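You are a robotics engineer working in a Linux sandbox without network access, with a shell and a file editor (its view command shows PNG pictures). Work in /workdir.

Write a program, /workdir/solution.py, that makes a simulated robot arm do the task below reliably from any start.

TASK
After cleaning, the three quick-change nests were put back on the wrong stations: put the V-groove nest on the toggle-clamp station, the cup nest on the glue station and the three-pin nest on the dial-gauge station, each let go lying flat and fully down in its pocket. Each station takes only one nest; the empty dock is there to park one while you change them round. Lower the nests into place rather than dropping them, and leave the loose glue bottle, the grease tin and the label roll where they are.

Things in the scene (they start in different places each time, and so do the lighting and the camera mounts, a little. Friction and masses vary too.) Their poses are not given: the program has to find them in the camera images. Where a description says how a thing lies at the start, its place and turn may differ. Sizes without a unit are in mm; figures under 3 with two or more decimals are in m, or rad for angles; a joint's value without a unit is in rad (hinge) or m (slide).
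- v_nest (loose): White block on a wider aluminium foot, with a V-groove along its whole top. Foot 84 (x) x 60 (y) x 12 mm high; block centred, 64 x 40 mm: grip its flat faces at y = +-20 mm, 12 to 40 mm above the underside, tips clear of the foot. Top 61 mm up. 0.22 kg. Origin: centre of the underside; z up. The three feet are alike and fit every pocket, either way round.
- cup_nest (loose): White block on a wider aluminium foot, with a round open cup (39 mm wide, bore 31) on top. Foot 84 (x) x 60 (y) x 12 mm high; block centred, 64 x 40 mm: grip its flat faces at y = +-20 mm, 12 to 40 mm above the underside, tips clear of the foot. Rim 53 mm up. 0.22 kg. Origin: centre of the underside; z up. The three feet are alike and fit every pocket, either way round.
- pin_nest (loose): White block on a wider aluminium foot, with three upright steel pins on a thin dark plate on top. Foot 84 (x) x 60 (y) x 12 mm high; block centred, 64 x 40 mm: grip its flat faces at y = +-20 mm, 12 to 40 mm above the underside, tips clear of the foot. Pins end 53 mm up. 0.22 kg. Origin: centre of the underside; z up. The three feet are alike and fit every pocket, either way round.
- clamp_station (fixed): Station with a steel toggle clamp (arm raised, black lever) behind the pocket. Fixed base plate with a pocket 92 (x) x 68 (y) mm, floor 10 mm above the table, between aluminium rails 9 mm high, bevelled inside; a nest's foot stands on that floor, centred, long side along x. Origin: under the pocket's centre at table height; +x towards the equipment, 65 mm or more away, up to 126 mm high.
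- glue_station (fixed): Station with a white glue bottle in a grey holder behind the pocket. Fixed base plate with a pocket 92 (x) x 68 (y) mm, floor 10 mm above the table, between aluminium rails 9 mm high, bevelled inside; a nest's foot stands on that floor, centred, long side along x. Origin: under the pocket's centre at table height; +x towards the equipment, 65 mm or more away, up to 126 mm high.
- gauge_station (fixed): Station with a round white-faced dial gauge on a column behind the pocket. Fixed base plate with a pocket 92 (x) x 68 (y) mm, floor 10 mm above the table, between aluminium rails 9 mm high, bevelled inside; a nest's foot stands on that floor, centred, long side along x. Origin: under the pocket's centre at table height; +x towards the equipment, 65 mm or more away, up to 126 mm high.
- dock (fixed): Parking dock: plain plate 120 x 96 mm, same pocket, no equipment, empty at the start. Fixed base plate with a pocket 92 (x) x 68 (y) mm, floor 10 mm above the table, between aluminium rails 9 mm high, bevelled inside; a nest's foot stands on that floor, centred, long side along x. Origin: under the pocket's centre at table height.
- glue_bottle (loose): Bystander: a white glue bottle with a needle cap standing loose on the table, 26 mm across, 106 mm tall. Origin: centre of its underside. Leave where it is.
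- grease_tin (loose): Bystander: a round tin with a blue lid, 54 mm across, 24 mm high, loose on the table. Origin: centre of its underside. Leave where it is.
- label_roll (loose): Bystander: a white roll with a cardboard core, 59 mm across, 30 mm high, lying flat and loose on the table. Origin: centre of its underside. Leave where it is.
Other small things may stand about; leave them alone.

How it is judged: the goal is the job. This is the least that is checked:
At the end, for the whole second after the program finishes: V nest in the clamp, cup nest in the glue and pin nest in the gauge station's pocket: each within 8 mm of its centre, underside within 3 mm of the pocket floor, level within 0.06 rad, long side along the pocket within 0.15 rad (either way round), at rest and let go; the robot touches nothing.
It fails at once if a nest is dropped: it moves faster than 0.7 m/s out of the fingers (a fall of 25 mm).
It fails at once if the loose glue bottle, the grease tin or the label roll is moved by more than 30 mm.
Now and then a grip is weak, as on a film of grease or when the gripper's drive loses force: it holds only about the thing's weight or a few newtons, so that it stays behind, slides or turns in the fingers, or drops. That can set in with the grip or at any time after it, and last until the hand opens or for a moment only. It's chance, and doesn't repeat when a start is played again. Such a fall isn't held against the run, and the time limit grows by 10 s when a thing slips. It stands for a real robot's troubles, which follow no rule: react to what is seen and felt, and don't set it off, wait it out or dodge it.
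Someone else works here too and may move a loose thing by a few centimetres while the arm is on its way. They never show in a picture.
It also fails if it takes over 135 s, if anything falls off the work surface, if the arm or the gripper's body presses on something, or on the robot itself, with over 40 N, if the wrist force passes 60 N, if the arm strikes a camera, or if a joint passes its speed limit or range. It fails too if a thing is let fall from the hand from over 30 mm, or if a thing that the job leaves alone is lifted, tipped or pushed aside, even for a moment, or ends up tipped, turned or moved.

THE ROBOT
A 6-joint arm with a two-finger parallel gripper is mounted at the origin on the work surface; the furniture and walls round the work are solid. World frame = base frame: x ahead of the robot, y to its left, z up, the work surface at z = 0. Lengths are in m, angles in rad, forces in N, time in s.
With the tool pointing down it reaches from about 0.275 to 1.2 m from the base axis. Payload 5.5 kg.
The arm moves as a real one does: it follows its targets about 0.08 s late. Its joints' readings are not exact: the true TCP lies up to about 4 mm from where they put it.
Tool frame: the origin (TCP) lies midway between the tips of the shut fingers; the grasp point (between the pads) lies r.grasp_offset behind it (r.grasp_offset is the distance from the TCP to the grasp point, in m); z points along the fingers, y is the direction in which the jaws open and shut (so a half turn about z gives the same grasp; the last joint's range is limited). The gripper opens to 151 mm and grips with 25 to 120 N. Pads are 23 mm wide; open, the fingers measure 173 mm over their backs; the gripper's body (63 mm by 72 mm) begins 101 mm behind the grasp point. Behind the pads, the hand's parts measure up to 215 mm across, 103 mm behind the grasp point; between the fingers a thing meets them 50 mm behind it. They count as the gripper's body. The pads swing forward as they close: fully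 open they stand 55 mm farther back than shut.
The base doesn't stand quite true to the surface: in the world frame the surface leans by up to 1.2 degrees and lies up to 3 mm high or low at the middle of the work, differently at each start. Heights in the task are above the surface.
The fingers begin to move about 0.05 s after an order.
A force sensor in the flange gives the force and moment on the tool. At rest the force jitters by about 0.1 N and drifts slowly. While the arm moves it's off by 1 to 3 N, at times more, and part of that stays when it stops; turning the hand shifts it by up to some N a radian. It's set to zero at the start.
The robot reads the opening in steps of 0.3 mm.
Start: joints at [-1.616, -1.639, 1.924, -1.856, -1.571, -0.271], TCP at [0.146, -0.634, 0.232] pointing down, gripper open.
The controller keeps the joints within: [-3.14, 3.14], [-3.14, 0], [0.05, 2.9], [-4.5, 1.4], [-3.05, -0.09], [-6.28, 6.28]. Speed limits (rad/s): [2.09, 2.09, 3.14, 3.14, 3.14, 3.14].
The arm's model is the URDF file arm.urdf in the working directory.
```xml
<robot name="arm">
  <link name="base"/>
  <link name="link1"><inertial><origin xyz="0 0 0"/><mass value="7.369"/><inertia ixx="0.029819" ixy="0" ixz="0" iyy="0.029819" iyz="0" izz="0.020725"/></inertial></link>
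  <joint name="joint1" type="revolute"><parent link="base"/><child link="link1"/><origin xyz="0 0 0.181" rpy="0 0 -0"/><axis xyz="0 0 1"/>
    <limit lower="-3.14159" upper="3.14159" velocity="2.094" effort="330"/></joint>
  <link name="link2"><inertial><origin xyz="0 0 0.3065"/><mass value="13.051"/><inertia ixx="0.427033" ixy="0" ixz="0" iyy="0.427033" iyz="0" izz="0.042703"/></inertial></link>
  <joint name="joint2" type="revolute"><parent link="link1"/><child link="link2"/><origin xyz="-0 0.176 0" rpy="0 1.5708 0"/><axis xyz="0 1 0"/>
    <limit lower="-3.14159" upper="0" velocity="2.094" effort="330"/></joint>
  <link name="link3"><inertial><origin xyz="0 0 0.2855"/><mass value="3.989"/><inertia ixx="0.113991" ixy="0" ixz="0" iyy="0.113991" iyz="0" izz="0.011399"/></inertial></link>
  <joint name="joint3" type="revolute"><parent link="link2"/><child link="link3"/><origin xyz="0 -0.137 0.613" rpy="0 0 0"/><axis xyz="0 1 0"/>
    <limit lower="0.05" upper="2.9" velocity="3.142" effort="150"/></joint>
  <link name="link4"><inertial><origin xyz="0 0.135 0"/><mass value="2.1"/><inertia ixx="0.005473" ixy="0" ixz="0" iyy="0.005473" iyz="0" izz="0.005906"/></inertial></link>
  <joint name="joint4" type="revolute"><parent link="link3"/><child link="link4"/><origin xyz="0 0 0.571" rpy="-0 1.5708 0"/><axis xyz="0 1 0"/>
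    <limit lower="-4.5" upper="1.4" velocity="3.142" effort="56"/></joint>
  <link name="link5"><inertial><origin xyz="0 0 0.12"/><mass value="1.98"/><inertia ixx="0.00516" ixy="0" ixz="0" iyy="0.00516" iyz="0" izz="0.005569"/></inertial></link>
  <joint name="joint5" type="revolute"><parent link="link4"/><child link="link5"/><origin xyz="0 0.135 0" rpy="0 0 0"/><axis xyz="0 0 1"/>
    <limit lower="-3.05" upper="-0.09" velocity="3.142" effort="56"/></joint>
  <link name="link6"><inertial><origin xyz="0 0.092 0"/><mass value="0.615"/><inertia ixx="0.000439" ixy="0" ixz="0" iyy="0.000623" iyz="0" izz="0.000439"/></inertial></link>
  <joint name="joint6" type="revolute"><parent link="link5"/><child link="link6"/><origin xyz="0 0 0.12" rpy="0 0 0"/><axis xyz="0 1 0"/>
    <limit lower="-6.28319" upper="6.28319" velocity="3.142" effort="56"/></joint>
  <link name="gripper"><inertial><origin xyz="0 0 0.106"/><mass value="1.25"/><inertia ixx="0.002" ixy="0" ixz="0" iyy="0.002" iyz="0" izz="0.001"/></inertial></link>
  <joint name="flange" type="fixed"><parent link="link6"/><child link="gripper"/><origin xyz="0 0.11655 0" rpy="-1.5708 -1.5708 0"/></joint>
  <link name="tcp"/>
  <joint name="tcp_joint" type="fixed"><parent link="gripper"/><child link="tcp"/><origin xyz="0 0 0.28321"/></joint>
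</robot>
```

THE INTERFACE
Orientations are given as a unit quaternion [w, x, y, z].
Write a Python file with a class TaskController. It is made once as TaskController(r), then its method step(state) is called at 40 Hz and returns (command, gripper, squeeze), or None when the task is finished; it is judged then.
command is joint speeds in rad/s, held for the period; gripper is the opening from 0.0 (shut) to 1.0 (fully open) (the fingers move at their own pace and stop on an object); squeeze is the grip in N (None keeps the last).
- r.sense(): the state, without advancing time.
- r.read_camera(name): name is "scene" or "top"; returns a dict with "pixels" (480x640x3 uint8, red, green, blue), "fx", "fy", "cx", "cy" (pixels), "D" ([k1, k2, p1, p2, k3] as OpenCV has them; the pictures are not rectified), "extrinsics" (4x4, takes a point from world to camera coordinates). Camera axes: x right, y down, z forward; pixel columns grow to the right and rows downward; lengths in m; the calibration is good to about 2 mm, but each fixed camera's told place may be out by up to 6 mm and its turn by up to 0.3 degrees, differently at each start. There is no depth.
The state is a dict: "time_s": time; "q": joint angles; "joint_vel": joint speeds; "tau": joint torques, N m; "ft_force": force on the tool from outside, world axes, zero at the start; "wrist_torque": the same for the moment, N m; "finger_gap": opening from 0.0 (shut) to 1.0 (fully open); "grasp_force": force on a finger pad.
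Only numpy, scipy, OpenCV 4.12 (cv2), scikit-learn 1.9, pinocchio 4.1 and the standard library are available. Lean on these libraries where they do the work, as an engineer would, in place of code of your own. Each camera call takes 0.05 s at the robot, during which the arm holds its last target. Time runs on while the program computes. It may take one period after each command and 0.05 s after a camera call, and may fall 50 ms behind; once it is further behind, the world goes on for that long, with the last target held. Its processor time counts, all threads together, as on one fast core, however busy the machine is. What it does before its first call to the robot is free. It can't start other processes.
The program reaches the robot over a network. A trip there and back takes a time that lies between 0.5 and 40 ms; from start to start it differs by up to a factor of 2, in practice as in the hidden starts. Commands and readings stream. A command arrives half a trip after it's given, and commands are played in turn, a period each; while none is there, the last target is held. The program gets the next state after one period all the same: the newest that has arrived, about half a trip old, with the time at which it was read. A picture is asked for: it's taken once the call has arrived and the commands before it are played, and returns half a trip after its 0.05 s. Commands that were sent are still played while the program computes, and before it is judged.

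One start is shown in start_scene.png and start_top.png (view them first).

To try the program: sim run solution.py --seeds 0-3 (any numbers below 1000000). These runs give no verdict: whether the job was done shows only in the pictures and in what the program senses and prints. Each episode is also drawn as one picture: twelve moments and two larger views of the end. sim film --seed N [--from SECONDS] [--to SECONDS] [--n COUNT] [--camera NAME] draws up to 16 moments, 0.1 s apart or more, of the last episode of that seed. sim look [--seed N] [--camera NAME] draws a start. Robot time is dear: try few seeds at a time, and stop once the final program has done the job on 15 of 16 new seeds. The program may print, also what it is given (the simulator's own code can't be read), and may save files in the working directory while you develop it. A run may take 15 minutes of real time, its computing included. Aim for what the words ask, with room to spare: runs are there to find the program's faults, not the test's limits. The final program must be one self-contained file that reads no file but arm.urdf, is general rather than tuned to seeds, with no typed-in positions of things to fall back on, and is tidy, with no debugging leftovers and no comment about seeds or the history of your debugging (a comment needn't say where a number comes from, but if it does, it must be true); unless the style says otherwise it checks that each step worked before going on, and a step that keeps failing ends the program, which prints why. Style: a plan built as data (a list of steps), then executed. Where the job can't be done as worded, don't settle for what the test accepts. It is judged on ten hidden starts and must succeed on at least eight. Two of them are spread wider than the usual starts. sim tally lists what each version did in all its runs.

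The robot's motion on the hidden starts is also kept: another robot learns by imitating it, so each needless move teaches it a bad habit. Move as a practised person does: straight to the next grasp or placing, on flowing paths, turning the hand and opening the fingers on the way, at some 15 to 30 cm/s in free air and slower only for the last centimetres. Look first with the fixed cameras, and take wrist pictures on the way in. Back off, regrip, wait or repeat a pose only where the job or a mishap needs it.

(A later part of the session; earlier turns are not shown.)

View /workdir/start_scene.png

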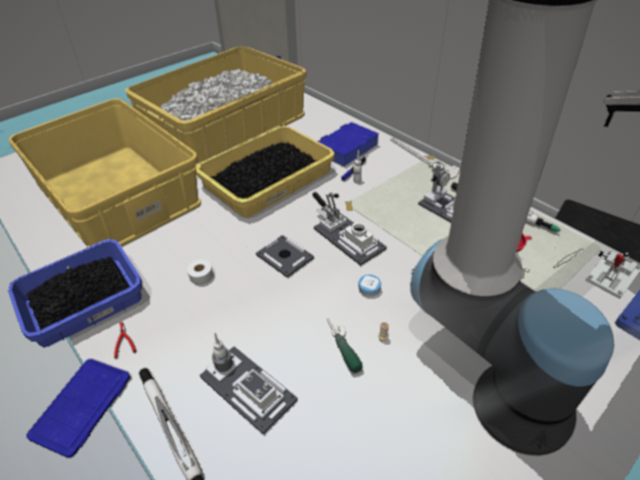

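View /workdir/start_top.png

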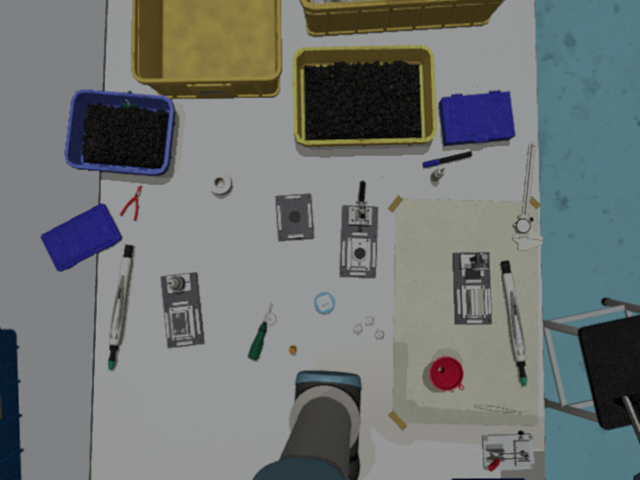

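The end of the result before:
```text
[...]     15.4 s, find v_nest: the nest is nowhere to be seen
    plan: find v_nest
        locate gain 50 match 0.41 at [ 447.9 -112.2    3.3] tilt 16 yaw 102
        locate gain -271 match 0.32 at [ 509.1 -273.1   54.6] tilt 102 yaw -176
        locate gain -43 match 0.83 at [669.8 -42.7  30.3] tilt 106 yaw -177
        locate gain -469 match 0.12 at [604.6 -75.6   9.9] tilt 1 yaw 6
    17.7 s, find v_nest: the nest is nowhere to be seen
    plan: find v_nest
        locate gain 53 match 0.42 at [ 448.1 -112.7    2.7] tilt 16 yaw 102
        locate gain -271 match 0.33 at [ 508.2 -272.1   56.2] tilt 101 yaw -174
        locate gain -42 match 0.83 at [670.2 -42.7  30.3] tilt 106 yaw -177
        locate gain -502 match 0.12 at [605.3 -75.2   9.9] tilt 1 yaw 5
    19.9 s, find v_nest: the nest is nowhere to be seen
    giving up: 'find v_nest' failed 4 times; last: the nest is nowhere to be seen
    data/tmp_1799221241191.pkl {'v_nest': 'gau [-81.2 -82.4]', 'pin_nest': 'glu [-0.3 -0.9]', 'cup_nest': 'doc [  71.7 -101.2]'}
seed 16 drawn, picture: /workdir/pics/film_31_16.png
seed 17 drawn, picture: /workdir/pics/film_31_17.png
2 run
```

```bash
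cd /workdir; cat > dev/lastpic.py <<'E'
from t2 import *
ims=[]
for a in sys.argv[1:]:
    n,i=a.split(':');d=pickle.load(open(f'data/{n}.pkl','rb'))['pics'][int(i)]
    ims.append(np.hstack([cv2.resize(d['top'][0]['pixels'][130:400,120:500],None,fx=2,fy=2,interpolation=cv2.INTER_CUBIC),cv2.resize(d['scene'][0]['pixels'][130:400,120:540],None,fx=2,fy=2,interpolation=cv2.INTER_CUBIC)]))
save('pics/a.png',cv2.convertScaleAbs(np.vstack(ims),alpha=1.25))
E
python3 dev/lastpic.py drop16:-1 drop17:-1; sim film --seed 17 --from 10.8 --to 12 --n 12
```

View /workdir/pics/a.png

```text
picture: /workdir/pics/part_1_17.png
```

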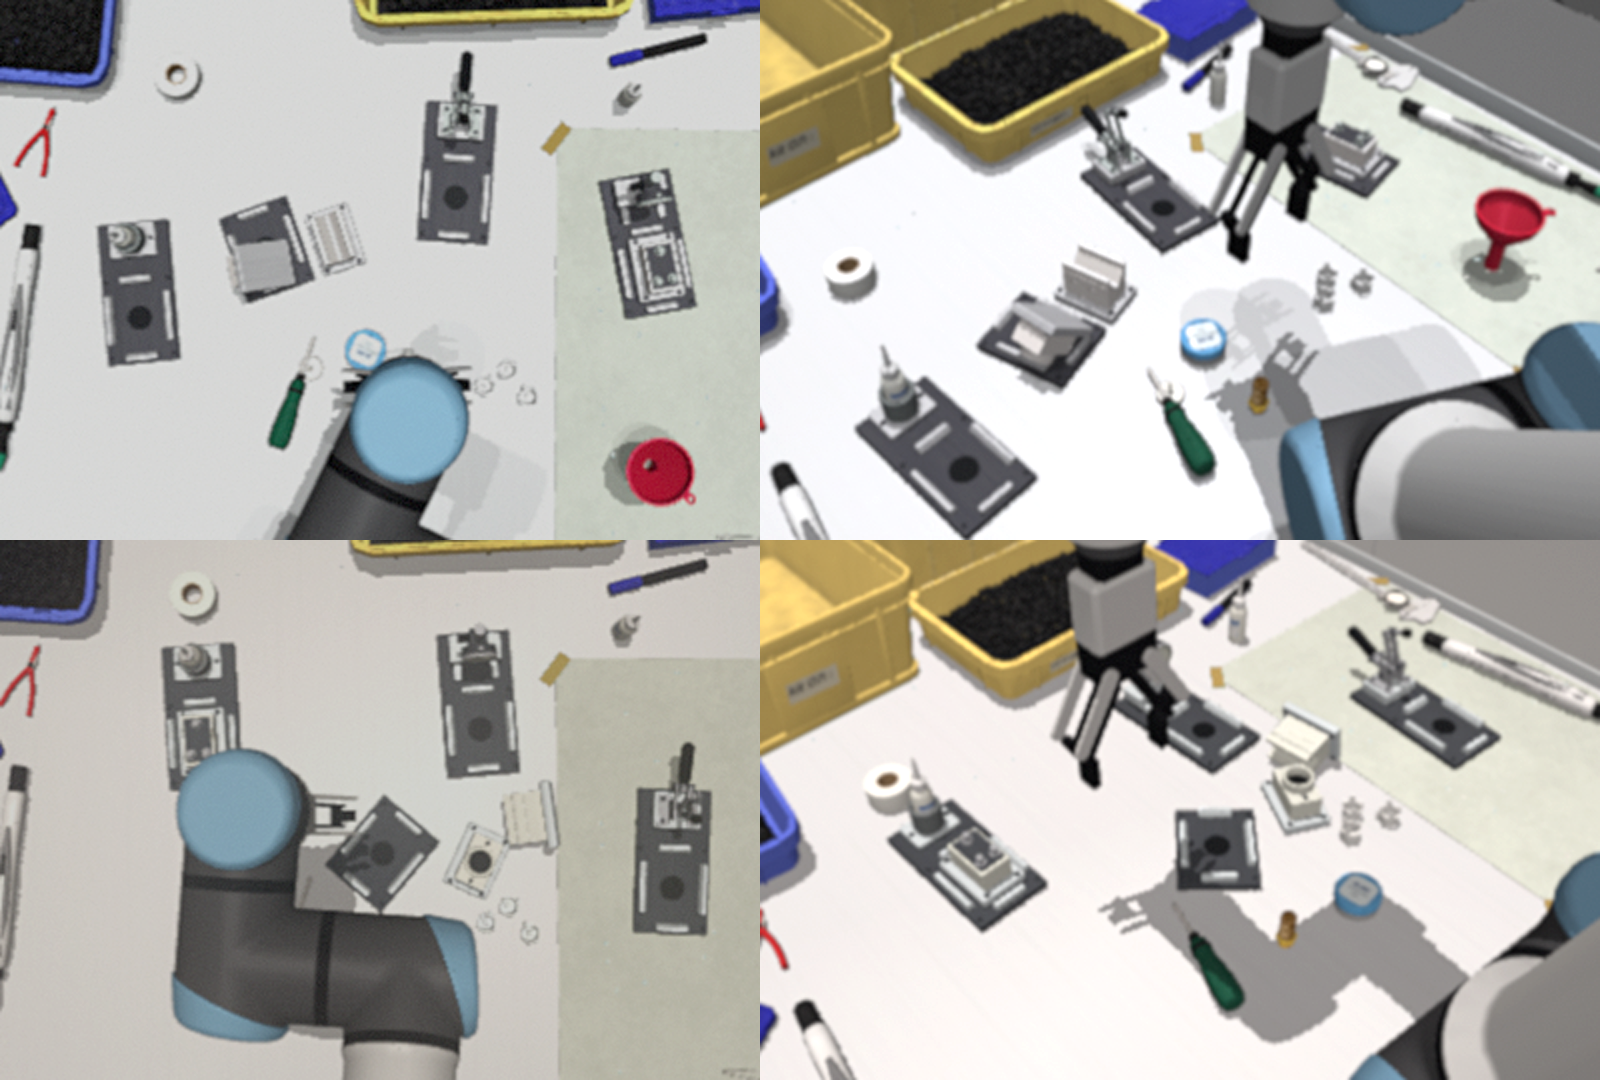

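View /workdir/pics/part_1_17.png

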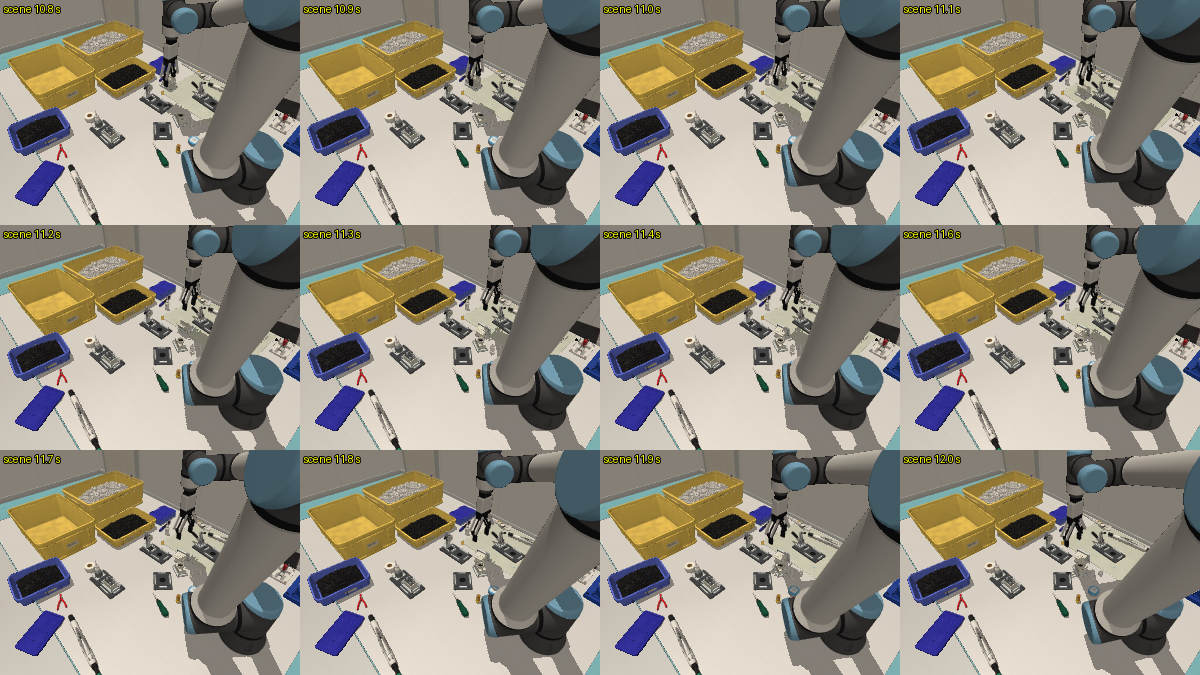

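```bash
cd /workdir; cat > dev/loc.py <<'E'
from t2 import *
def setup(n,i,nests,name,last):
    ds=pickle.load(open(f'data/{n}.pkl','rb'))['pics'];B=Workbench(arm,finder,pics(ds[0]))
    for k in GOAL: B.nests[k].status='held'
    for p in ds[1:]: finish(B.digest(pics(p,B.survey.cameras)))
    for k,v in nests.items(): B.note(k,v if not isinstance(v,str) else B.survey.fixture(v)@SEAT,'seen')
    B.note(name,pose(last),'lost');return B,pics(ds[i],B.survey.cameras)
def rp(self,name,score,p):
    if isinstance(score,list):
        for g,m,p in score: print(f'    locate gain {g:.0f} match {m:.2f} at {p[:3,3]*1000} tilt {np.degrees(tilt(p)):.0f} yaw {np.degrees(heading(p)):.0f}')
Workbench.report=rp
if __name__=='__main__':
    B,P=setup('drop17',-1,dict(pin_nest='glue_station',cup_nest=pose((.427,-.08,-.0026),(0,0,np.radians(153)))),'v_nest',(.52,-.19,0))
    c=np.array([.52,-.19,B.survey.table_height(np.array([.52,-.19,0]))]);print([x.light for x in B.survey.cameras.values()])
    ims=[]
    for pl in likely_poses(P,'v_nest',c,.12,7):
        pa=B.patches(P,'v_nest',pl,.1);p2=finish(fit(pa,('v_nest',pl),FREE,8));pa=B.patches(P,'v_nest',p2,.1)
        print(pl[:3,3]*1000,pl[:3,2],p2[:3,3]*1000,p2[:3,2],gain(pa,('v_nest',p2)),match(pa,[('v_nest',p2)]),[p.seen for p in pa])
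        ims.append(np.hstack([show(p,[('v_nest',p2)],3) for p in pa]))
    save('pics/a.png',np.hstack([np.vstack(ims[:7]),np.vstack(ims[7:])]))
E
OMP_NUM_THREADS=1 python3 dev/loc.py
```

View /workdir/pics/a.png

```text
[array([ 66.5 ,  48.89,   7.45,  -0.03,  25.49, 153.16], dtype=float32), array([ 74.63,  80.19, -25.35,  25.31,  18.67, 190.19], dtype=float32)]
[ 589.   -100.     -2.09] [0. 0. 1.] [590.34 -93.24  -1.14] [-0.06 -0.17  0.98] -1188.2117 0.22549945 [np.float64(1.0), np.float64(0.8491436100131752)]
[ 586.   -100.     -2.09] [0. 0. 1.] [585.8  -92.06  -0.51] [ 0.05 -0.19  0.98] -1346.8126 0.15378714 [np.float64(1.0), np.float64(0.86593707250342)]
[ 586.   -100.     -2.09] [0. 0. 1.] [589.1  -92.38  -0.67] [-0.02 -0.19  0.98] -1243.9841 0.20875096 [np.float64(1.0), np.float64(0.8472491909385114)]
[586.   -85.    -2.09] [0. 0. 1.] [584.12 -76.31  -0.41] [ 0.09 -0.23  0.97] -1329.7109 0.24009871 [np.float64(1.0), np.float64(0.7988165680473372)]
[ 574.   -103.     -2.09] [0. 0. 1.] [573.97 -95.51   0.35] [ 0.06 -0.17  0.98] -1669.4384 0.09472209 [np.float64(1.0), np.float64(0.9491413474240423)]
[586.   -85.    -2.09] [0. 0. 1.] [583.38 -81.08  -2.03] [ 0.12 -0.15  0.98] -1440.5703 0.16374534 [np.float64(1.0), np.float64(0.845540246555475)]
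[ 448.   -118.      5.91] [0. 0. 1.] [ 447.99 -116.29    1.78] [ 0.14 -0.24  0.96] 39.07779 0.41835248 [np.float64(1.0), np.float64(1.0)]
[620.57 -96.69  29.48] [-0.48 -0.83 -0.28] [621.09 -90.48  29.03] [-0.4  -0.83 -0.38] -1167.3785 0.07802719 [np.float64(1.0), np.float64(0.8077197998570408)]
[ 505.53 -294.43   37.48] [ 0.25  0.93 -0.28] [ 503.83 -284.96   45.89] [ 0.23  0.95 -0.22] -388.8592 0.2673959 [np.float64(1.0), np.float64(1.0)]
[ 484.   -181.15   29.48] [ 0.    0.96 -0.28] [ 481.99 -176.33   32.46] [-0.08  0.98 -0.2 ] 446.07056 0.34570312 [np.float64(1.0), np.float64(1.0)]
[ 514.   -286.15   37.48] [ 0.    0.96 -0.28] [ 512.26 -279.87   43.04] [-0.01  0.98 -0.22] -326.9663 0.21900475 [np.float64(1.0), np.float64(1.0)]
[606.47 -85.57  29.48] [-0.25 -0.93 -0.28] [604.51 -75.83  34.18] [-0.08 -0.89 -0.46] -1013.5713 0.24076718 [np.float64(1.0), np.float64(0.7393075356415478)]
[621.95 -97.05  29.48] [-0.68 -0.68 -0.28] [619.85 -90.92  27.56] [-0.66 -0.66 -0.37] -1205.294 0.13024646 [np.float64(1.0), np.float64(0.8950320512820513)]
[ 598.   -127.     50.91] [ 0.  0. -1.] [ 601.53 -123.53   56.98] [ 0.06 -0.12 -0.99] -1061.1304 -0.0495162 [np.float64(1.0), np.float64(0.924219910846954)]
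```

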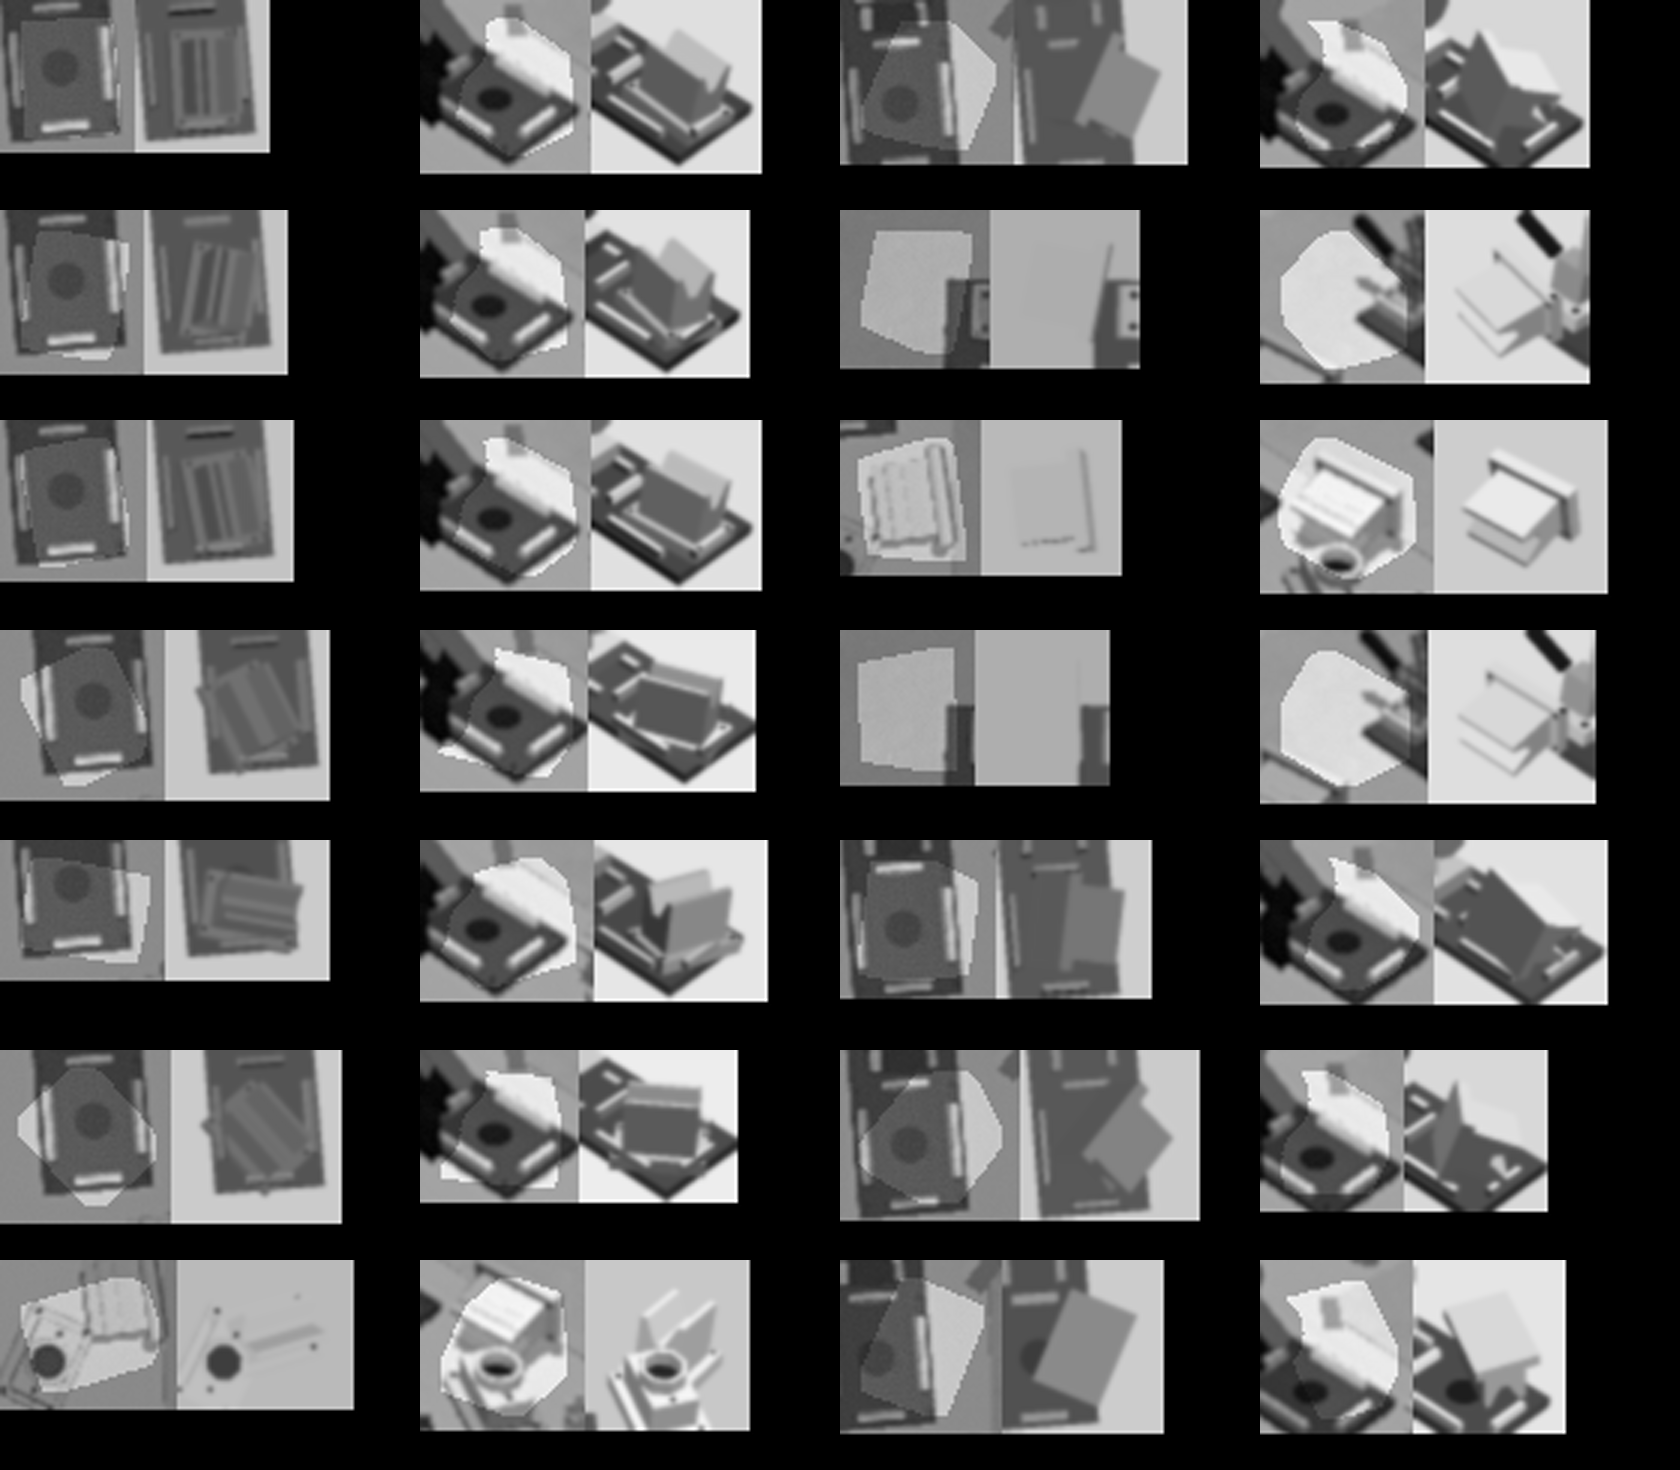

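```bash
cd /workdir; PYTHONPATH=dev python3 - <<'E'
from ed import *
# drawing without a face limit
between("    index = np.zeros((height * SUPERSAMPLE","\n\nclass Patch",'''    canvas = np.zeros((height * SUPERSAMPLE, width * SUPERSAMPLE, 4), np.float32)
    for _, corners, values in faces:
        cv2.fillConvexPoly(canvas, corners, values, cv2.LINE_8, 4)
    layers, cover = (cv2.resize(image, (width, height), interpolation=cv2.INTER_AREA)
                     for image in (canvas, np.float32(canvas[..., 0] > 0)))
    return cv2.GaussianBlur(np.dstack([layers, cover, 1 - cover]), (5, 5), LENS_BLUR)
''')
rep("np.c_[tones, tones * normals[:, [2, 0, 1]], np.ones(len(shown))])","(tones * np.c_[np.ones(len(shown)), np.maximum(normals[:, 2], 0), normals[:, :2]]).tolist())")
rep('''        lift = 0.0 if name in FIXTURES or name == "any_station" else 0.010 if eye[2] > 0 else 0.080
''','''        lift = 0.0 if name not in GOAL else SEAT[2, 3] if eye[2] > 0 else 0.080
''')
rep("        self.solid, self.tones = np.array(solid), np.array(tones)\n","""        self.solid, self.tones = np.array(solid), np.array(tones)
        wholes = [np.vstack([bottom, top]) * MM for bottom, top, _ in parts if bottom is not None]
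        self.lows, self.highs = np.array([w.min(0) for w in wholes]), np.array([w.max(0) for w in wholes])

    def distances(self, points):
        \"\"\"From each point, in the shape's frame, to the nearest of the parts' bounding boxes.\"\"\"
        points = points[:, None]
        return np.linalg.norm(points - np.clip(points, self.lows, self.highs), axis=2).min(1)
""")
rep('''(0, side * (gap / 2 + 0.006), -back - 0.01), (0, side * (gap / 2 + 0.02), -back - 0.06)''','''(0, side * (gap / 2 + 0.004), -back - 0.011), (0, side * (gap / 2 + 0.016), -back - 0.06)''')
rep("knuckle]), 0.016)","knuckle]), 0.012)");rep("-0.13)]), 0.026)]","-0.13)]), 0.022)]")
between("def likely_poses","    found.sort(",'''class Neighbourhood:
    """A picture round a point on the table, in which to look for a nest at many shifts at once."""

    def __init__(self, picture, centre, shifts, scenery):
        self.camera = camera = picture.camera
        middle = camera.project(centre + NEST_MIDDLE)
        moves = camera.project(centre + NEST_MIDDLE + shifts) - middle
        half = round(0.065 * camera.focal[0] / np.linalg.norm(centre - camera.position))
        reach = int(np.abs(moves).max()) + 1
        u, v = np.round(middle).astype(int)
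        side = 2 * (half + reach) + 1
        self.window = (u - half, v - half, 2 * half + 1, 2 * half + 1)
        self.cells = tuple(np.round(moves + reach).astype(int).T[::-1])
        self.free = map_coordinates(picture.free, (middle + moves).T[::-1], order=0)
        self.size = (fft.next_fast_len(side, True),) * 2
        grey = cv2.getRectSubPix(picture.grey, (side, side), (float(u), float(v)))
        known = detail(draw(camera, (u - half - reach, v - half - reach, side, side), scenery) @ camera.light)
        strange = np.abs(detail(grey) - known) > 0.04 + 0.7 * cv2.dilate(np.abs(known), None)
        log = np.log(12 + grey)
        log -= log.mean()
        self.spectra = fft.rfft2([log, log ** 2, np.float32(strange)], self.size)

    def likeness(self, body):
        """For each shift, the correlation with the body's drawing, where the scenery doesn't explain the picture."""
        layers = draw(self.camera, self.window, [body])
        weight = np.float32(layers[..., 4] > 0.6)
        weight /= weight.sum()
        pattern = np.log(12 + np.maximum(layers @ self.camera.light, 0))
        pattern -= (pattern * weight).sum()
        kernels = np.conj(fft.rfft2([weight, weight * pattern / np.sqrt((pattern ** 2 * weight).sum())], self.size))
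        mean, square, strange, product_ = (image[self.cells] for image in fft.irfft2(
            [*(self.spectra * kernels[0]), self.spectra[0] * kernels[1]], self.size))
        correlation = product_ / np.sqrt(np.maximum(square - mean ** 2, 0) + 0.002)
        return self.free * (correlation + 0.5) * np.minimum(strange / 0.25, 1)


def likely_poses(pictures, name, centre, radius, scenery, count):
    """The upright and the toppled poses near a point on the table at which the pictures look most like the nest."""
    line = np.arange(-radius, radius, 0.003)
    shifts = np.stack(np.meshgrid(line, line, [0.0, 0.008], indexing="ij"), -1).reshape(-1, 3)
    views = [Neighbourhood(picture, centre, shifts, scenery) for picture in pictures]
    found = []
    for rest in resting_poses():
        scores = sum(view.likeness((name, pose(centre) @ rest)) for view in views)
        for _ in range(2):
            best = scores.argmax()
            found.append((scores[best], pose(centre + shifts[best]) @ rest))
            scores[np.abs(shifts - shifts[best]).max(1) < 0.03] = -np.inf
''')
between("    @property\n    def seated","\n\nclass Workbench",'''    @property
    def known(self):
        return self.status in ("seen", "placed")

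    @property
    def seated(self):
        x, y, z = np.abs(self.offset[:3, 3] - SEAT[:3, 3])
        return max(x, y) < 0.0055 and z < 0.004 and tilt(self.offset) < 0.07 and abs(self.offset[1, 0]) < 0.12
''')
rep("finish(self.digest(pictures))","finish(self.digest(pictures, list(GOAL)))")
between("    def scenery(self","    def patches",'''    def scenery(self, name, point=None):
        """The known bodies other than a nest: all of them, or those that may show in a patch round a point."""
        bodies = [(fixture, self.survey.fixture(fixture)) for fixture in FIXTURES]
        bodies += [(other, self.where(other)) for other, nest in self.nests.items() if other != name and nest.known]
        if point is None:
            return bodies
        return [(other, place) for other, place in bodies
                if SHAPES[other].distances(apply(np.linalg.inv(place), [point]))[0] < 0.085]

    def clearance(self, name, balls):
        """Least distance from the balls to the table and to the known bodies other than a nest."""
        distances = [SHAPES[other].distances(apply(np.linalg.inv(place), balls[:, :3]))
                     for other, place in self.scenery(name)]
        distances.append(apply(np.linalg.inv(self.survey.table()), balls[:, :3])[:, 2])
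        return (np.min(distances, 0) - balls[:, 3]).min()

''')
rep('''        patches = [Patch(picture, (name, place), self.scenery(name, place)) for picture in pictures]
''','''        scenery = self.scenery(name, apply(place, NEST_MIDDLE))
        patches = [Patch(picture, (name, place), scenery) for picture in pictures]
''')
rep('''    def digest(self, pictures):
        """Learn from a set of pictures: calibration first, then the nests."""''','''    def digest(self, pictures, names):
        """Learn from a set of pictures: calibration first, then the named nests."""''')
rep('''        for name in GOAL:
            if self.nests[name].status in ("seen", "placed"):''','''        for name in names:
            if self.nests[name].known:''')
rep('''        riders = [(name, nest.offset) for name, nest in self.nests.items() if nest.fixture == fixture and nest.seated]''','''        riders = [(name, nest.offset) for name, nest in self.nests.items() if nest.fixture == fixture and nest.known]''')
rep("likely_poses(pictures, name, centre, radius, 7)","likely_poses(pictures, name, centre, radius, self.scenery(name), 7)")
rep('''        others = [self.where(other) for other, nest in self.nests.items() if other != name and nest.status != "lost"]''','''        others = [place for other, place in self.scenery(name) if other in GOAL]''')
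rep("def trajectory(start, vias, end, speed_near_end):","def trajectory(start, vias, end, speed_near_end):")
rep('''    free = (run > min(0.04, run[-1] / 4)) & (run < run[-1] - min(0.04, run[-1] / 4))
''','''    free = points[:, 2] > min([points[:, 2].max()] + [via[2] for via in vias[:2]]) - 0.07
''')
rep('''    return np.sqrt(2 * 0.45 * left)
''','''    return np.sqrt(0.9 * left)


def feeling(left):
    """Speed for going down round a nest, low enough at the end to stop for anything in the way."""
    return np.minimum(stopping(left), 0.075 + 5 * np.maximum(left - 0.035, 0))
''')
rep('''steps += [Step("pick", name), Step("place", name, taken[name])]''','''steps += [Step("pick", name, taken[name]), Step("place", name, taken[name])]''')
rep('''        return " ".join(word for word in (self.action, self.nest, self.fixture) if word)''','''        return " ".join(filter(None, (self.action, self.nest, self.fixture if self.action == "place" else None)))''')
between("BLOCK_WIDTH = 0.040","class TaskController",'''NEST_WEIGHT = 2.2
SQUEEZE = 25.0
TIP_HEIGHT = 0.018      # fingertips above the underside of a gripped nest
CLEAR_HEIGHT = 0.145    # above the table: clears the equipment and the loose bottle
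TOUCH = 5.0             # force that counts as contact
PRESS = 14.0            # force that seats a nest which has shifted in the fingers
MOST_SLIDE = {"v_nest": 0.040, "cup_nest": 0.032, "pin_nest": 0.022}     # before it falls out
MOST_LEAN = 1.1         # of the hand from the vertical
MOST_TRIES = 4


@dataclass(frozen=True)
class Grasp:
    """A grip across the block's sides or its ends, the hand leaning about the jaws' axis."""
    across_ends: bool = False
    lean: float = 0.0
    play: float = 0.040     # by which the fingers open wider than the block

    @property
    def width(self):
        return 0.064 if self.across_ends else 0.040

    @property
    def gap(self):
        return self.width + self.play

    def hand(self, pad_offset):
        """The hand in the nest's frame; the pads' lowest corner is at TIP_HEIGHT."""
        cos, sin = np.cos(self.lean), np.sin(self.lean)
        pads = pose((0.008 * sin, 0, TIP_HEIGHT + pad_offset * cos + PAD_WIDTH / 2 * abs(sin)), (0, self.lean, 0))
        return (pose(turn=(0, 0, self.across_ends * np.pi / 2)) @ pads
                @ pose((0, 0, -pad_offset - pad_setback(self.width)), (np.pi, 0, 0)))


STRAY_GRASPS = [Grasp(ends, lean, 0.024) for ends in (False, True) for lean in np.radians(np.arange(-60, 61, 10))]


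@dataclass
class Transfer:
    """How a nest is being moved."""
    grasp: Grasp
    hand: np.ndarray        # the hand in the nest's frame, as planned
    seat: np.ndarray        # the nest in the frame of the fixture it goes to
    q: np.ndarray = None    # joints when the fingers had closed
    opening: float = None   # and the fingers' gap


''')
rep("FULL_GAP = 0.151\n","FULL_GAP = 0.151\nPAD_WIDTH = 0.023\n")
rep("CORNER = 0.09 ","OVERTRAVEL = 0.006      # how far below the expected floor a nest may be lowered in search of it\nCORNER = 0.09 ")
rep("        self.held = None\n","        self.transfer = None\n        self.failures, self.failed_grasps = Counter(), Counter()\n")
rep("        failures = Counter()\n","")
rep("                    failures[step] += 1\n                    if failures[step]","                    self.failures[step] += 1\n                    if self.failures[step]")
rep("self.state = self.q = None","self.state = self.q = self.speeds = None")
between("    def glance(self)","    def think",'''    def glance(self):
        """Take pictures now, and work through them a little in each period to come."""
        names = [name for name, nest in self.bench.nests.items() if nest.known]
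        self.thoughts.append(self.bench.digest(self.take_pictures(), names))

''')
between("    def glide(self","        path = trajectory",'''    def glide(self, aim, clear_height, speed_near_end=stopping, interrupt=lambda left: False, along_fingers=False):
        """Go up, across and down to aim(), following changes of the aim; False if interrupted."""
        start, end = self.hand, self.by_readings(aim())
        level = clear_height + max(self.bench.survey.table_height(place[:3, 3]) for place in (start, end))
        vias, change = [], difference(start, end)
        if np.linalg.norm(change[:2]) > 0.012 or np.linalg.norm(change[3:]) > 0.2:
            vias.append(np.r_[start[:2, 3], max(level, start[2, 3])])
            if along_fingers and lean(end) > 0.1:
                entry = end[:3, 3] - 0.06 * end[:3, 2]
                vias += [np.r_[entry[:2], level], entry]
            elif end[2, 3] < level:
                vias.append(np.r_[end[:2, 3], level])
''')
rep("def unit(vector)",'''def lean(hand):
    return np.pi - tilt(hand)


def unit(vector)''')
between("    def nearer_way",None,'''    def nearer_way(self, aim, start):
        """Nothing or a half turn about z, whichever brings the aim's y axis nearer to that of the start."""
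        return np.eye(4) if aim[:3, 1] @ start[:3, 1] > 0 else HALF_TURN

    # Gripping

    @property
    def opening(self):
        return self.state["finger_gap"] * FULL_GAP

    def holding(self):
        return abs(self.opening - self.transfer.grasp.width) < 0.006

    def open_fingers(self):
        grasp = self.transfer.grasp
        self.gap = grasp.gap
        for _ in range(round(1.0 / DT)):
            if self.opening > grasp.width + 0.012:
                return
            yield np.zeros(6)
        raise GiveUp("the fingers do not open")

    def close_fingers(self):
        """Close briskly, then gently, with the hand yielding if the nest stands against a rail."""
        width = self.transfer.grasp.width
        self.gap = width + 0.010
        yield np.zeros(6)
        self.glance()
        zero = self.forces[-1]
        for _ in range(round(2.0 / DT)):
            force = self.forces[-1] - zero
            if self.opening < width - 0.010 or (self.gap == 0 and self.state["grasp_force"] > 0.7 * SQUEEZE):
                break
            if self.gap < width - 0.002:
                self.gap = 0.0
            elif self.opening < self.gap + 0.012 and np.linalg.norm(force[:2]) < TOUCH:
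                self.gap -= 0.05 * DT
            yield self.give_way(force, min(TOUCH - force[2], 0) / 2200)
        self.gap = 0.0

    def choose_transfer(self, step):
        """The plain grasp for a seated nest; for a stray one, the grasp with most room at both ends of the move."""
        nest, fixture = self.bench.where(step.nest), self.bench.survey.fixture(step.fixture)

        def in_nest(grasp):
            hand = grasp.hand(self.robot.grasp_offset)
            return hand @ self.nearer_way(nest @ hand, self.hand)

        if self.bench.nests[step.nest].seated:
            return Transfer(Grasp(), in_nest(Grasp()), SEAT @ self.nearer_way(fixture, nest))
        options = []
        for grasp, seat in product(STRAY_GRASPS, (SEAT, SEAT @ HALF_TURN)):
            hand = in_nest(grasp)
            ends = (nest @ hand, fixture @ seat @ hand)
            if max(map(lean, ends)) > MOST_LEAN or abs(ends[0][2, 1]) > 0.5:
                continue
            q, room = self.q, 0.008
            for end in ends:
                q = self.arm.solve(end, q)
                room = min([room if self.arm.allows(q, end) else -1.0]
                           + [self.bench.clearance(step.nest, self.arm.balls(q, gap, first_joint=4))
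                              for gap in (grasp.width, grasp.gap)])
            awkward = (2 * abs(grasp.lean) + lean(ends[0]) + 2 * grasp.across_ends
                       + 0.3 * np.linalg.norm(difference(*ends)[3:]) + 6 * self.failed_grasps[step.nest, grasp.across_ends])
            if room > -0.004:
                options.append((room - awkward * MM, Transfer(grasp, hand, seat)))
        if not options:
            raise GiveUp(f"{step.nest} lies where or how the hand cannot take it and set it upright")
        return max(options, key=lambda option: option[0])[1]

    def grip(self, name):
        """The hand's pose in the frame of the held nest, which the jaws have centred and lined up."""
        hand = self.transfer.hand.copy()
        position = (np.linalg.inv(self.bench.where(name)) @ self.true_hand(self.transfer.q))[:3, 3]
        hand[:3, 3] = position - hand[:3, 1] * (position @ hand[:3, 1])
        return hand

    def carried(self, name):
        return self.true_hand(np.array(self.state["q"])) @ np.linalg.inv(self.grip(name))

    def feels_slip(self):
        return abs(self.state["grasp_force"] / SQUEEZE - 1.03) > 0.08 or self.opening < self.transfer.opening - 0.0008

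    # The steps

    def pick(self, step):
        name, nests = step.nest, self.bench.nests
        self.transfer = transfer = self.choose_transfer(step)
        self.gap = transfer.grasp.gap

        def in_doubt():
            return any(nest.status == "lost" for nest in nests.values())

        def interrupt(left):
            return in_doubt() or (left < 0.055 and np.linalg.norm(self.forces[-1] - self.steady_force()) > 1.5 * TOUCH)

        def failed(reason):
            nests[name].status = "lost"
            self.failed_grasps[name, transfer.grasp.across_ends] += not nests[name].seated
            return Mishap(reason)

        if not (yield from self.glide(lambda: self.bench.where(name) @ transfer.hand, CLEAR_HEIGHT, feeling,
                                      interrupt, along_fingers=True)):
            if in_doubt():
                yield from self.brake()
                raise Mishap("a nest is not where it should be")
            yield self.ease(0.004)
            raise failed("the fingers met something on the way down")
        self.think()
        nests[name].status = "held"
        yield from self.close_fingers()
        if not self.holding():
            yield from self.open_fingers()
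            raise failed("the fingers did not close on the block")
        transfer.q, transfer.opening = np.array(self.state["q"]), self.opening

    def place(self, step):
        name, survey, seat = step.nest, self.bench.survey, self.transfer.seat
        slack, far = 0.0, True

        def aim():
            rise = max(slack - 0.015, 0) * far - OVERTRAVEL
            return survey.fixture(step.fixture) @ pose((0, 0, rise)) @ seat @ self.grip(name)

        def interrupt(left):
            nonlocal slack, far
            lifted = self.carried(name)[2, 3] > self.bench.where(name)[2, 3] + 0.005
            if lifted and left > 0.06 and self.feels_slip():
                slack = MOST_SLIDE[name]
            far = left > 0.15
            push = np.linalg.norm(self.forces[-1] - self.steady_force())
            return not self.holding() or left < OVERTRAVEL + 0.003 or (left < 0.07 and push > 3.5 + 60 * left)

        hanging = TIP_HEIGHT + 0.03 * tilt(self.bench.where(name))
        yield from self.glide(aim, CLEAR_HEIGHT + hanging, lambda left: landing(left, slack), interrupt)
        if not self.holding():
            yield from self.lose(name)
        height = yield from self.press_home(name, survey.fixture(step.fixture) @ SEAT)
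        self.note_landing(step, height, slack, self.carried(name))
        self.gap = self.transfer.grasp.gap
        yield np.zeros(6)
        self.think()
        self.glance()
        self.bench.nests[name] = Nest(step.fixture, seat, "placed")
        yield from self.open_fingers()

    def lose(self, name):
        """The fingers are empty: stop, and note where the nest left them."""
        left_at = self.carried(name)
        moved = left_at[:3, 3] - self.bench.where(name)[:3, 3]
        self.gap = self.transfer.grasp.gap
        yield from self.brake()
        if self.bench.nests[name].seated and np.linalg.norm(moved[:2]) < 0.004 and moved[2] < 0.07:
            self.bench.nests[name].status = "placed"
            yield from self.open_fingers()
            raise Mishap("the nest stayed behind")
        self.bench.note(name, left_at, "lost")
        raise Mishap("the nest slipped out of the fingers")

    def press_home(self, name, floor):
        """Lower by feel until the nest stands on the floor or goes no further."""
        zero, heights = self.steady_force(), deque(maxlen=10)
        for tick in range(round(8.0 / DT)):
            force = self.forces[-1] - zero
            heights.append((np.linalg.inv(floor) @ self.carried(name))[2, 3])
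            stalled = len(heights) == heights.maxlen and heights[0] - heights[-1] < 0.0003
            down = heights[-1] < (0.003 if force[2] > TOUCH else -0.001 if force[2] > NEST_WEIGHT else -OVERTRAVEL)
            if down or (stalled and force[2] > TOUCH):
                break
            if tick == 0 and force[2] > TOUCH / 2:
                yield self.ease(-0.001)
            else:
                yield self.give_way(force, 0.015 if force[2] < NEST_WEIGHT else (PRESS - force[2]) / 2200)
        return heights[-1]

    def note_landing(self, step, height, force, carried):
        pass

    def vantage(self, points, cameras_needed, margin):
        """Go up and the shortest way to a pose from which the arm hides none of the points."""
        start = self.hand
        level = pose(turn=(0, 0, np.arctan2(start[0, 1], -start[1, 1]))) @ pose(turn=(np.pi, 0, 0))
        height = max(start[2, 3], self.bench.survey.table_height(start[:3, 3]) + CLEAR_HEIGHT)
        best = (-np.inf, start)
        for shift in VANTAGE_SHIFTS:
            x, y = start[:2, 3] + shift
            if any(shift) and not (0.3 < x < 0.7 and abs(y) < 0.45):
                continue
            target = displaced(level, np.r_[x, y, height, 0, 0, 0])
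            balls = self.arm.balls(self.arm.solve(target, self.q), self.gap)
            room = min((sorted(camera.clearance(point, balls) for camera in self.cameras.values())[-cameras_needed]
                        for point in points), default=np.inf)
            best = max(best, (room, target), key=lambda option: option[0])
            if room > margin:
                break
        if np.linalg.norm((best[1] - start)[:3, 3]) > 0.005:
            yield from self.glide(lambda: best[1], CLEAR_HEIGHT - 0.005)
        yield from self.hold(0.05)

    def find(self, step):
        name, bench = step.nest, self.bench
        self.think()
        last = bench.where(name)[:3, 3]
        yield from self.vantage([np.r_[last[:2], NEST_MIDDLE[2]]], 2, 0.12 + 0.07 * self.failures[step])
        pictures = self.take_pictures()
        if not (bench.locate(pictures, name, 0.12) or bench.locate(pictures, name, 0.25)):
            raise Mishap("the nest is nowhere to be seen")

    def inspect(self, step):
        self.think()
        unseen = [apply(self.bench.where(name), NEST_MIDDLE) for name, nest in self.bench.nests.items()
                  if nest.status == "placed"]
        yield from self.vantage(unseen, 1, 0.05 + 0.05 * self.failures[step])
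        self.glance()
        self.think()
        for name, nest in self.bench.nests.items():
            if not (nest.status == "seen" and nest.seated and nest.fixture == GOAL[name]):
                raise Mishap(f"{name} is not seen to be seated on the {GOAL[name]}")
''')
rep("MOST_TRIES = 4\n","MOST_TRIES = 4\nVANTAGE_SHIFTS = sorted(product(np.arange(-4, 5) * 0.05, np.arange(-12, 13) * 0.05), key=np.linalg.norm)\n")
rep('''    def balls(self, q, gap):
        """Rows (x, y, z, radius) of balls that cover the arm and the fingers."""
        capsules = [(apply(self.link(q, joint), [a, b]), radius) for joint, a, b, radius in ARM_CAPSULES]
''','''    def allows(self, q, target):
        """Whether the joint angles reach the target, well inside their ranges."""
        return (np.abs(difference(self.hand(q), target)).max() < 1e-4
                and np.all((q > self.model.lowerPositionLimit + 0.3) & (q < self.model.upperPositionLimit - 0.3)))

    def balls(self, q, gap, first_joint=1):
        """Rows (x, y, z, radius) of balls that cover the arm from a joint on, and the fingers."""
        capsules = [(apply(self.link(q, joint), [a, b]), radius)
                    for joint, a, b, radius in ARM_CAPSULES if joint >= first_joint]
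''')
done()
E
sed -i 's/B.digest(pics(p,\(.*\)cameras)))/B.digest(pics(p,\1cameras),list(GOAL)))/' dev/bias.py dev/loc.py
python3 - <<'E'
s=open('/workdir/dev/loc.py').read()
s=s[:s.index("if __name__")]+'''if __name__=='__main__':
    class R: grasp_offset=.018
    for B,P,n in [(*setup('drop17',-4,dict(pin_nest='glue_station',cup_nest=pose((.427,-.08,-.0026),(0,0,np.radians(153)))),'v_nest',(.52,-.23,0)),'v_nest'),
      (*setup('drop16',-1,dict(pin_nest='gauge_station',v_nest=pose((.5413,.1077,-.002),(0,0,np.radians(18)))),'cup_nest',(.52,.16,0)),'cup_nest')]:
      for r in (.12,.25):
        t=time.process_time();print(B.locate(P,n,r),time.process_time()-t)
      c=TaskController(R());c.bench=B;c.q=P[0].q
      for f in FIXTURES:
        try: t=c.choose_transfer(Step('pick',n,f));print(f,t.grasp,np.degrees(lean(B.where(n)@t.hand)))
        except GiveUp as e: print(e)
'''
open('/workdir/dev/loc.py','w').write(s)
E
OMP_NUM_THREADS=1 python3 dev/loc.py; OMP_NUM_THREADS=1 python3 dev/t2.py | tail -8
```

```text
    locate gain 497 match 0.50 at [ 483.83 -178.52   30.1 ] tilt 102 yaw -175
    locate gain 475 match 0.50 at [ 487.17 -178.41   29.77] tilt 102 yaw -172
True 4.21255706
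    locate gain 500 match 0.51 at [ 484.16 -178.6    29.77] tilt 102 yaw -175
    locate gain 471 match 0.50 at [ 486.99 -178.56   29.6 ] tilt 101 yaw -173
True 7.408748584
clamp_station Grasp(across_ends=True, lean=np.float64(1.0471975511965976), play=0.024) 41.589970054461446
v_nest lies where or how the hand cannot take it and set it upright
gauge_station Grasp(across_ends=True, lean=np.float64(1.0471975511965976), play=0.024) 41.589970054461446
dock Grasp(across_ends=True, lean=np.float64(1.0471975511965976), play=0.024) 41.589970054461446
    locate gain 709 match 0.39 at [503.16 202.85  46.06] tilt 168 yaw 105
    locate gain 689 match 0.38 at [505.52 203.27  54.71] tilt 164 yaw 99
True 4.588896993000002
    locate gain 671 match 0.37 at [503.74 202.4   48.92] tilt 172 yaw 103
    locate gain 87 match 0.04 at [284.21 181.25  -2.12] tilt 8 yaw 109
True 5.494896149999999
cup_nest lies where or how the hand cannot take it and set it upright
cup_nest lies where or how the hand cannot take it and set it upright
cup_nest lies where or how the hand cannot take it and set it upright
cup_nest lies where or how the hand cannot take it and set it upright
     v_nest gauge_station seen 0.69 ['top', 'scene'] [-1.4   1.61  9.99] 1.0
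     cup_nest clamp_station seen 0.82 ['top', 'scene'] [-0.69  1.39  9.99] -0.1
     pin_nest glue_station seen 0.81 ['top', 'scene'] [-0.55  0.12 10.  ] 0.5
10 1.13 8 [ 1.08 -1.03 -0.47  1.09  0.97  0.24  0.61 -0.91  0.76 -0.03  0.08 -1.28  2.3   0.7   1.3  -5.6   4.6  -5.    0.87  4.29  5.23]
     v_nest gauge_station seen 0.65 ['top', 'scene'] [ 1.13 -0.29 10.  ] -0.6
     cup_nest clamp_station seen 0.63 ['top', 'scene'] [-0.    0.26 10.  ] 0.2
     pin_nest glue_station seen 0.63 ['top', 'scene'] [-0.65  1.04 10.01] -0.4
11 1.2 9 [-1.39 -2.21  1.04  2.05 -1.35 -1.04 -2.31 -0.79  1.53  0.37 -0.56  1.24  2.3   0.7   1.3  -5.6   4.6  -5.    0.01 -5.99 -0.23]
```

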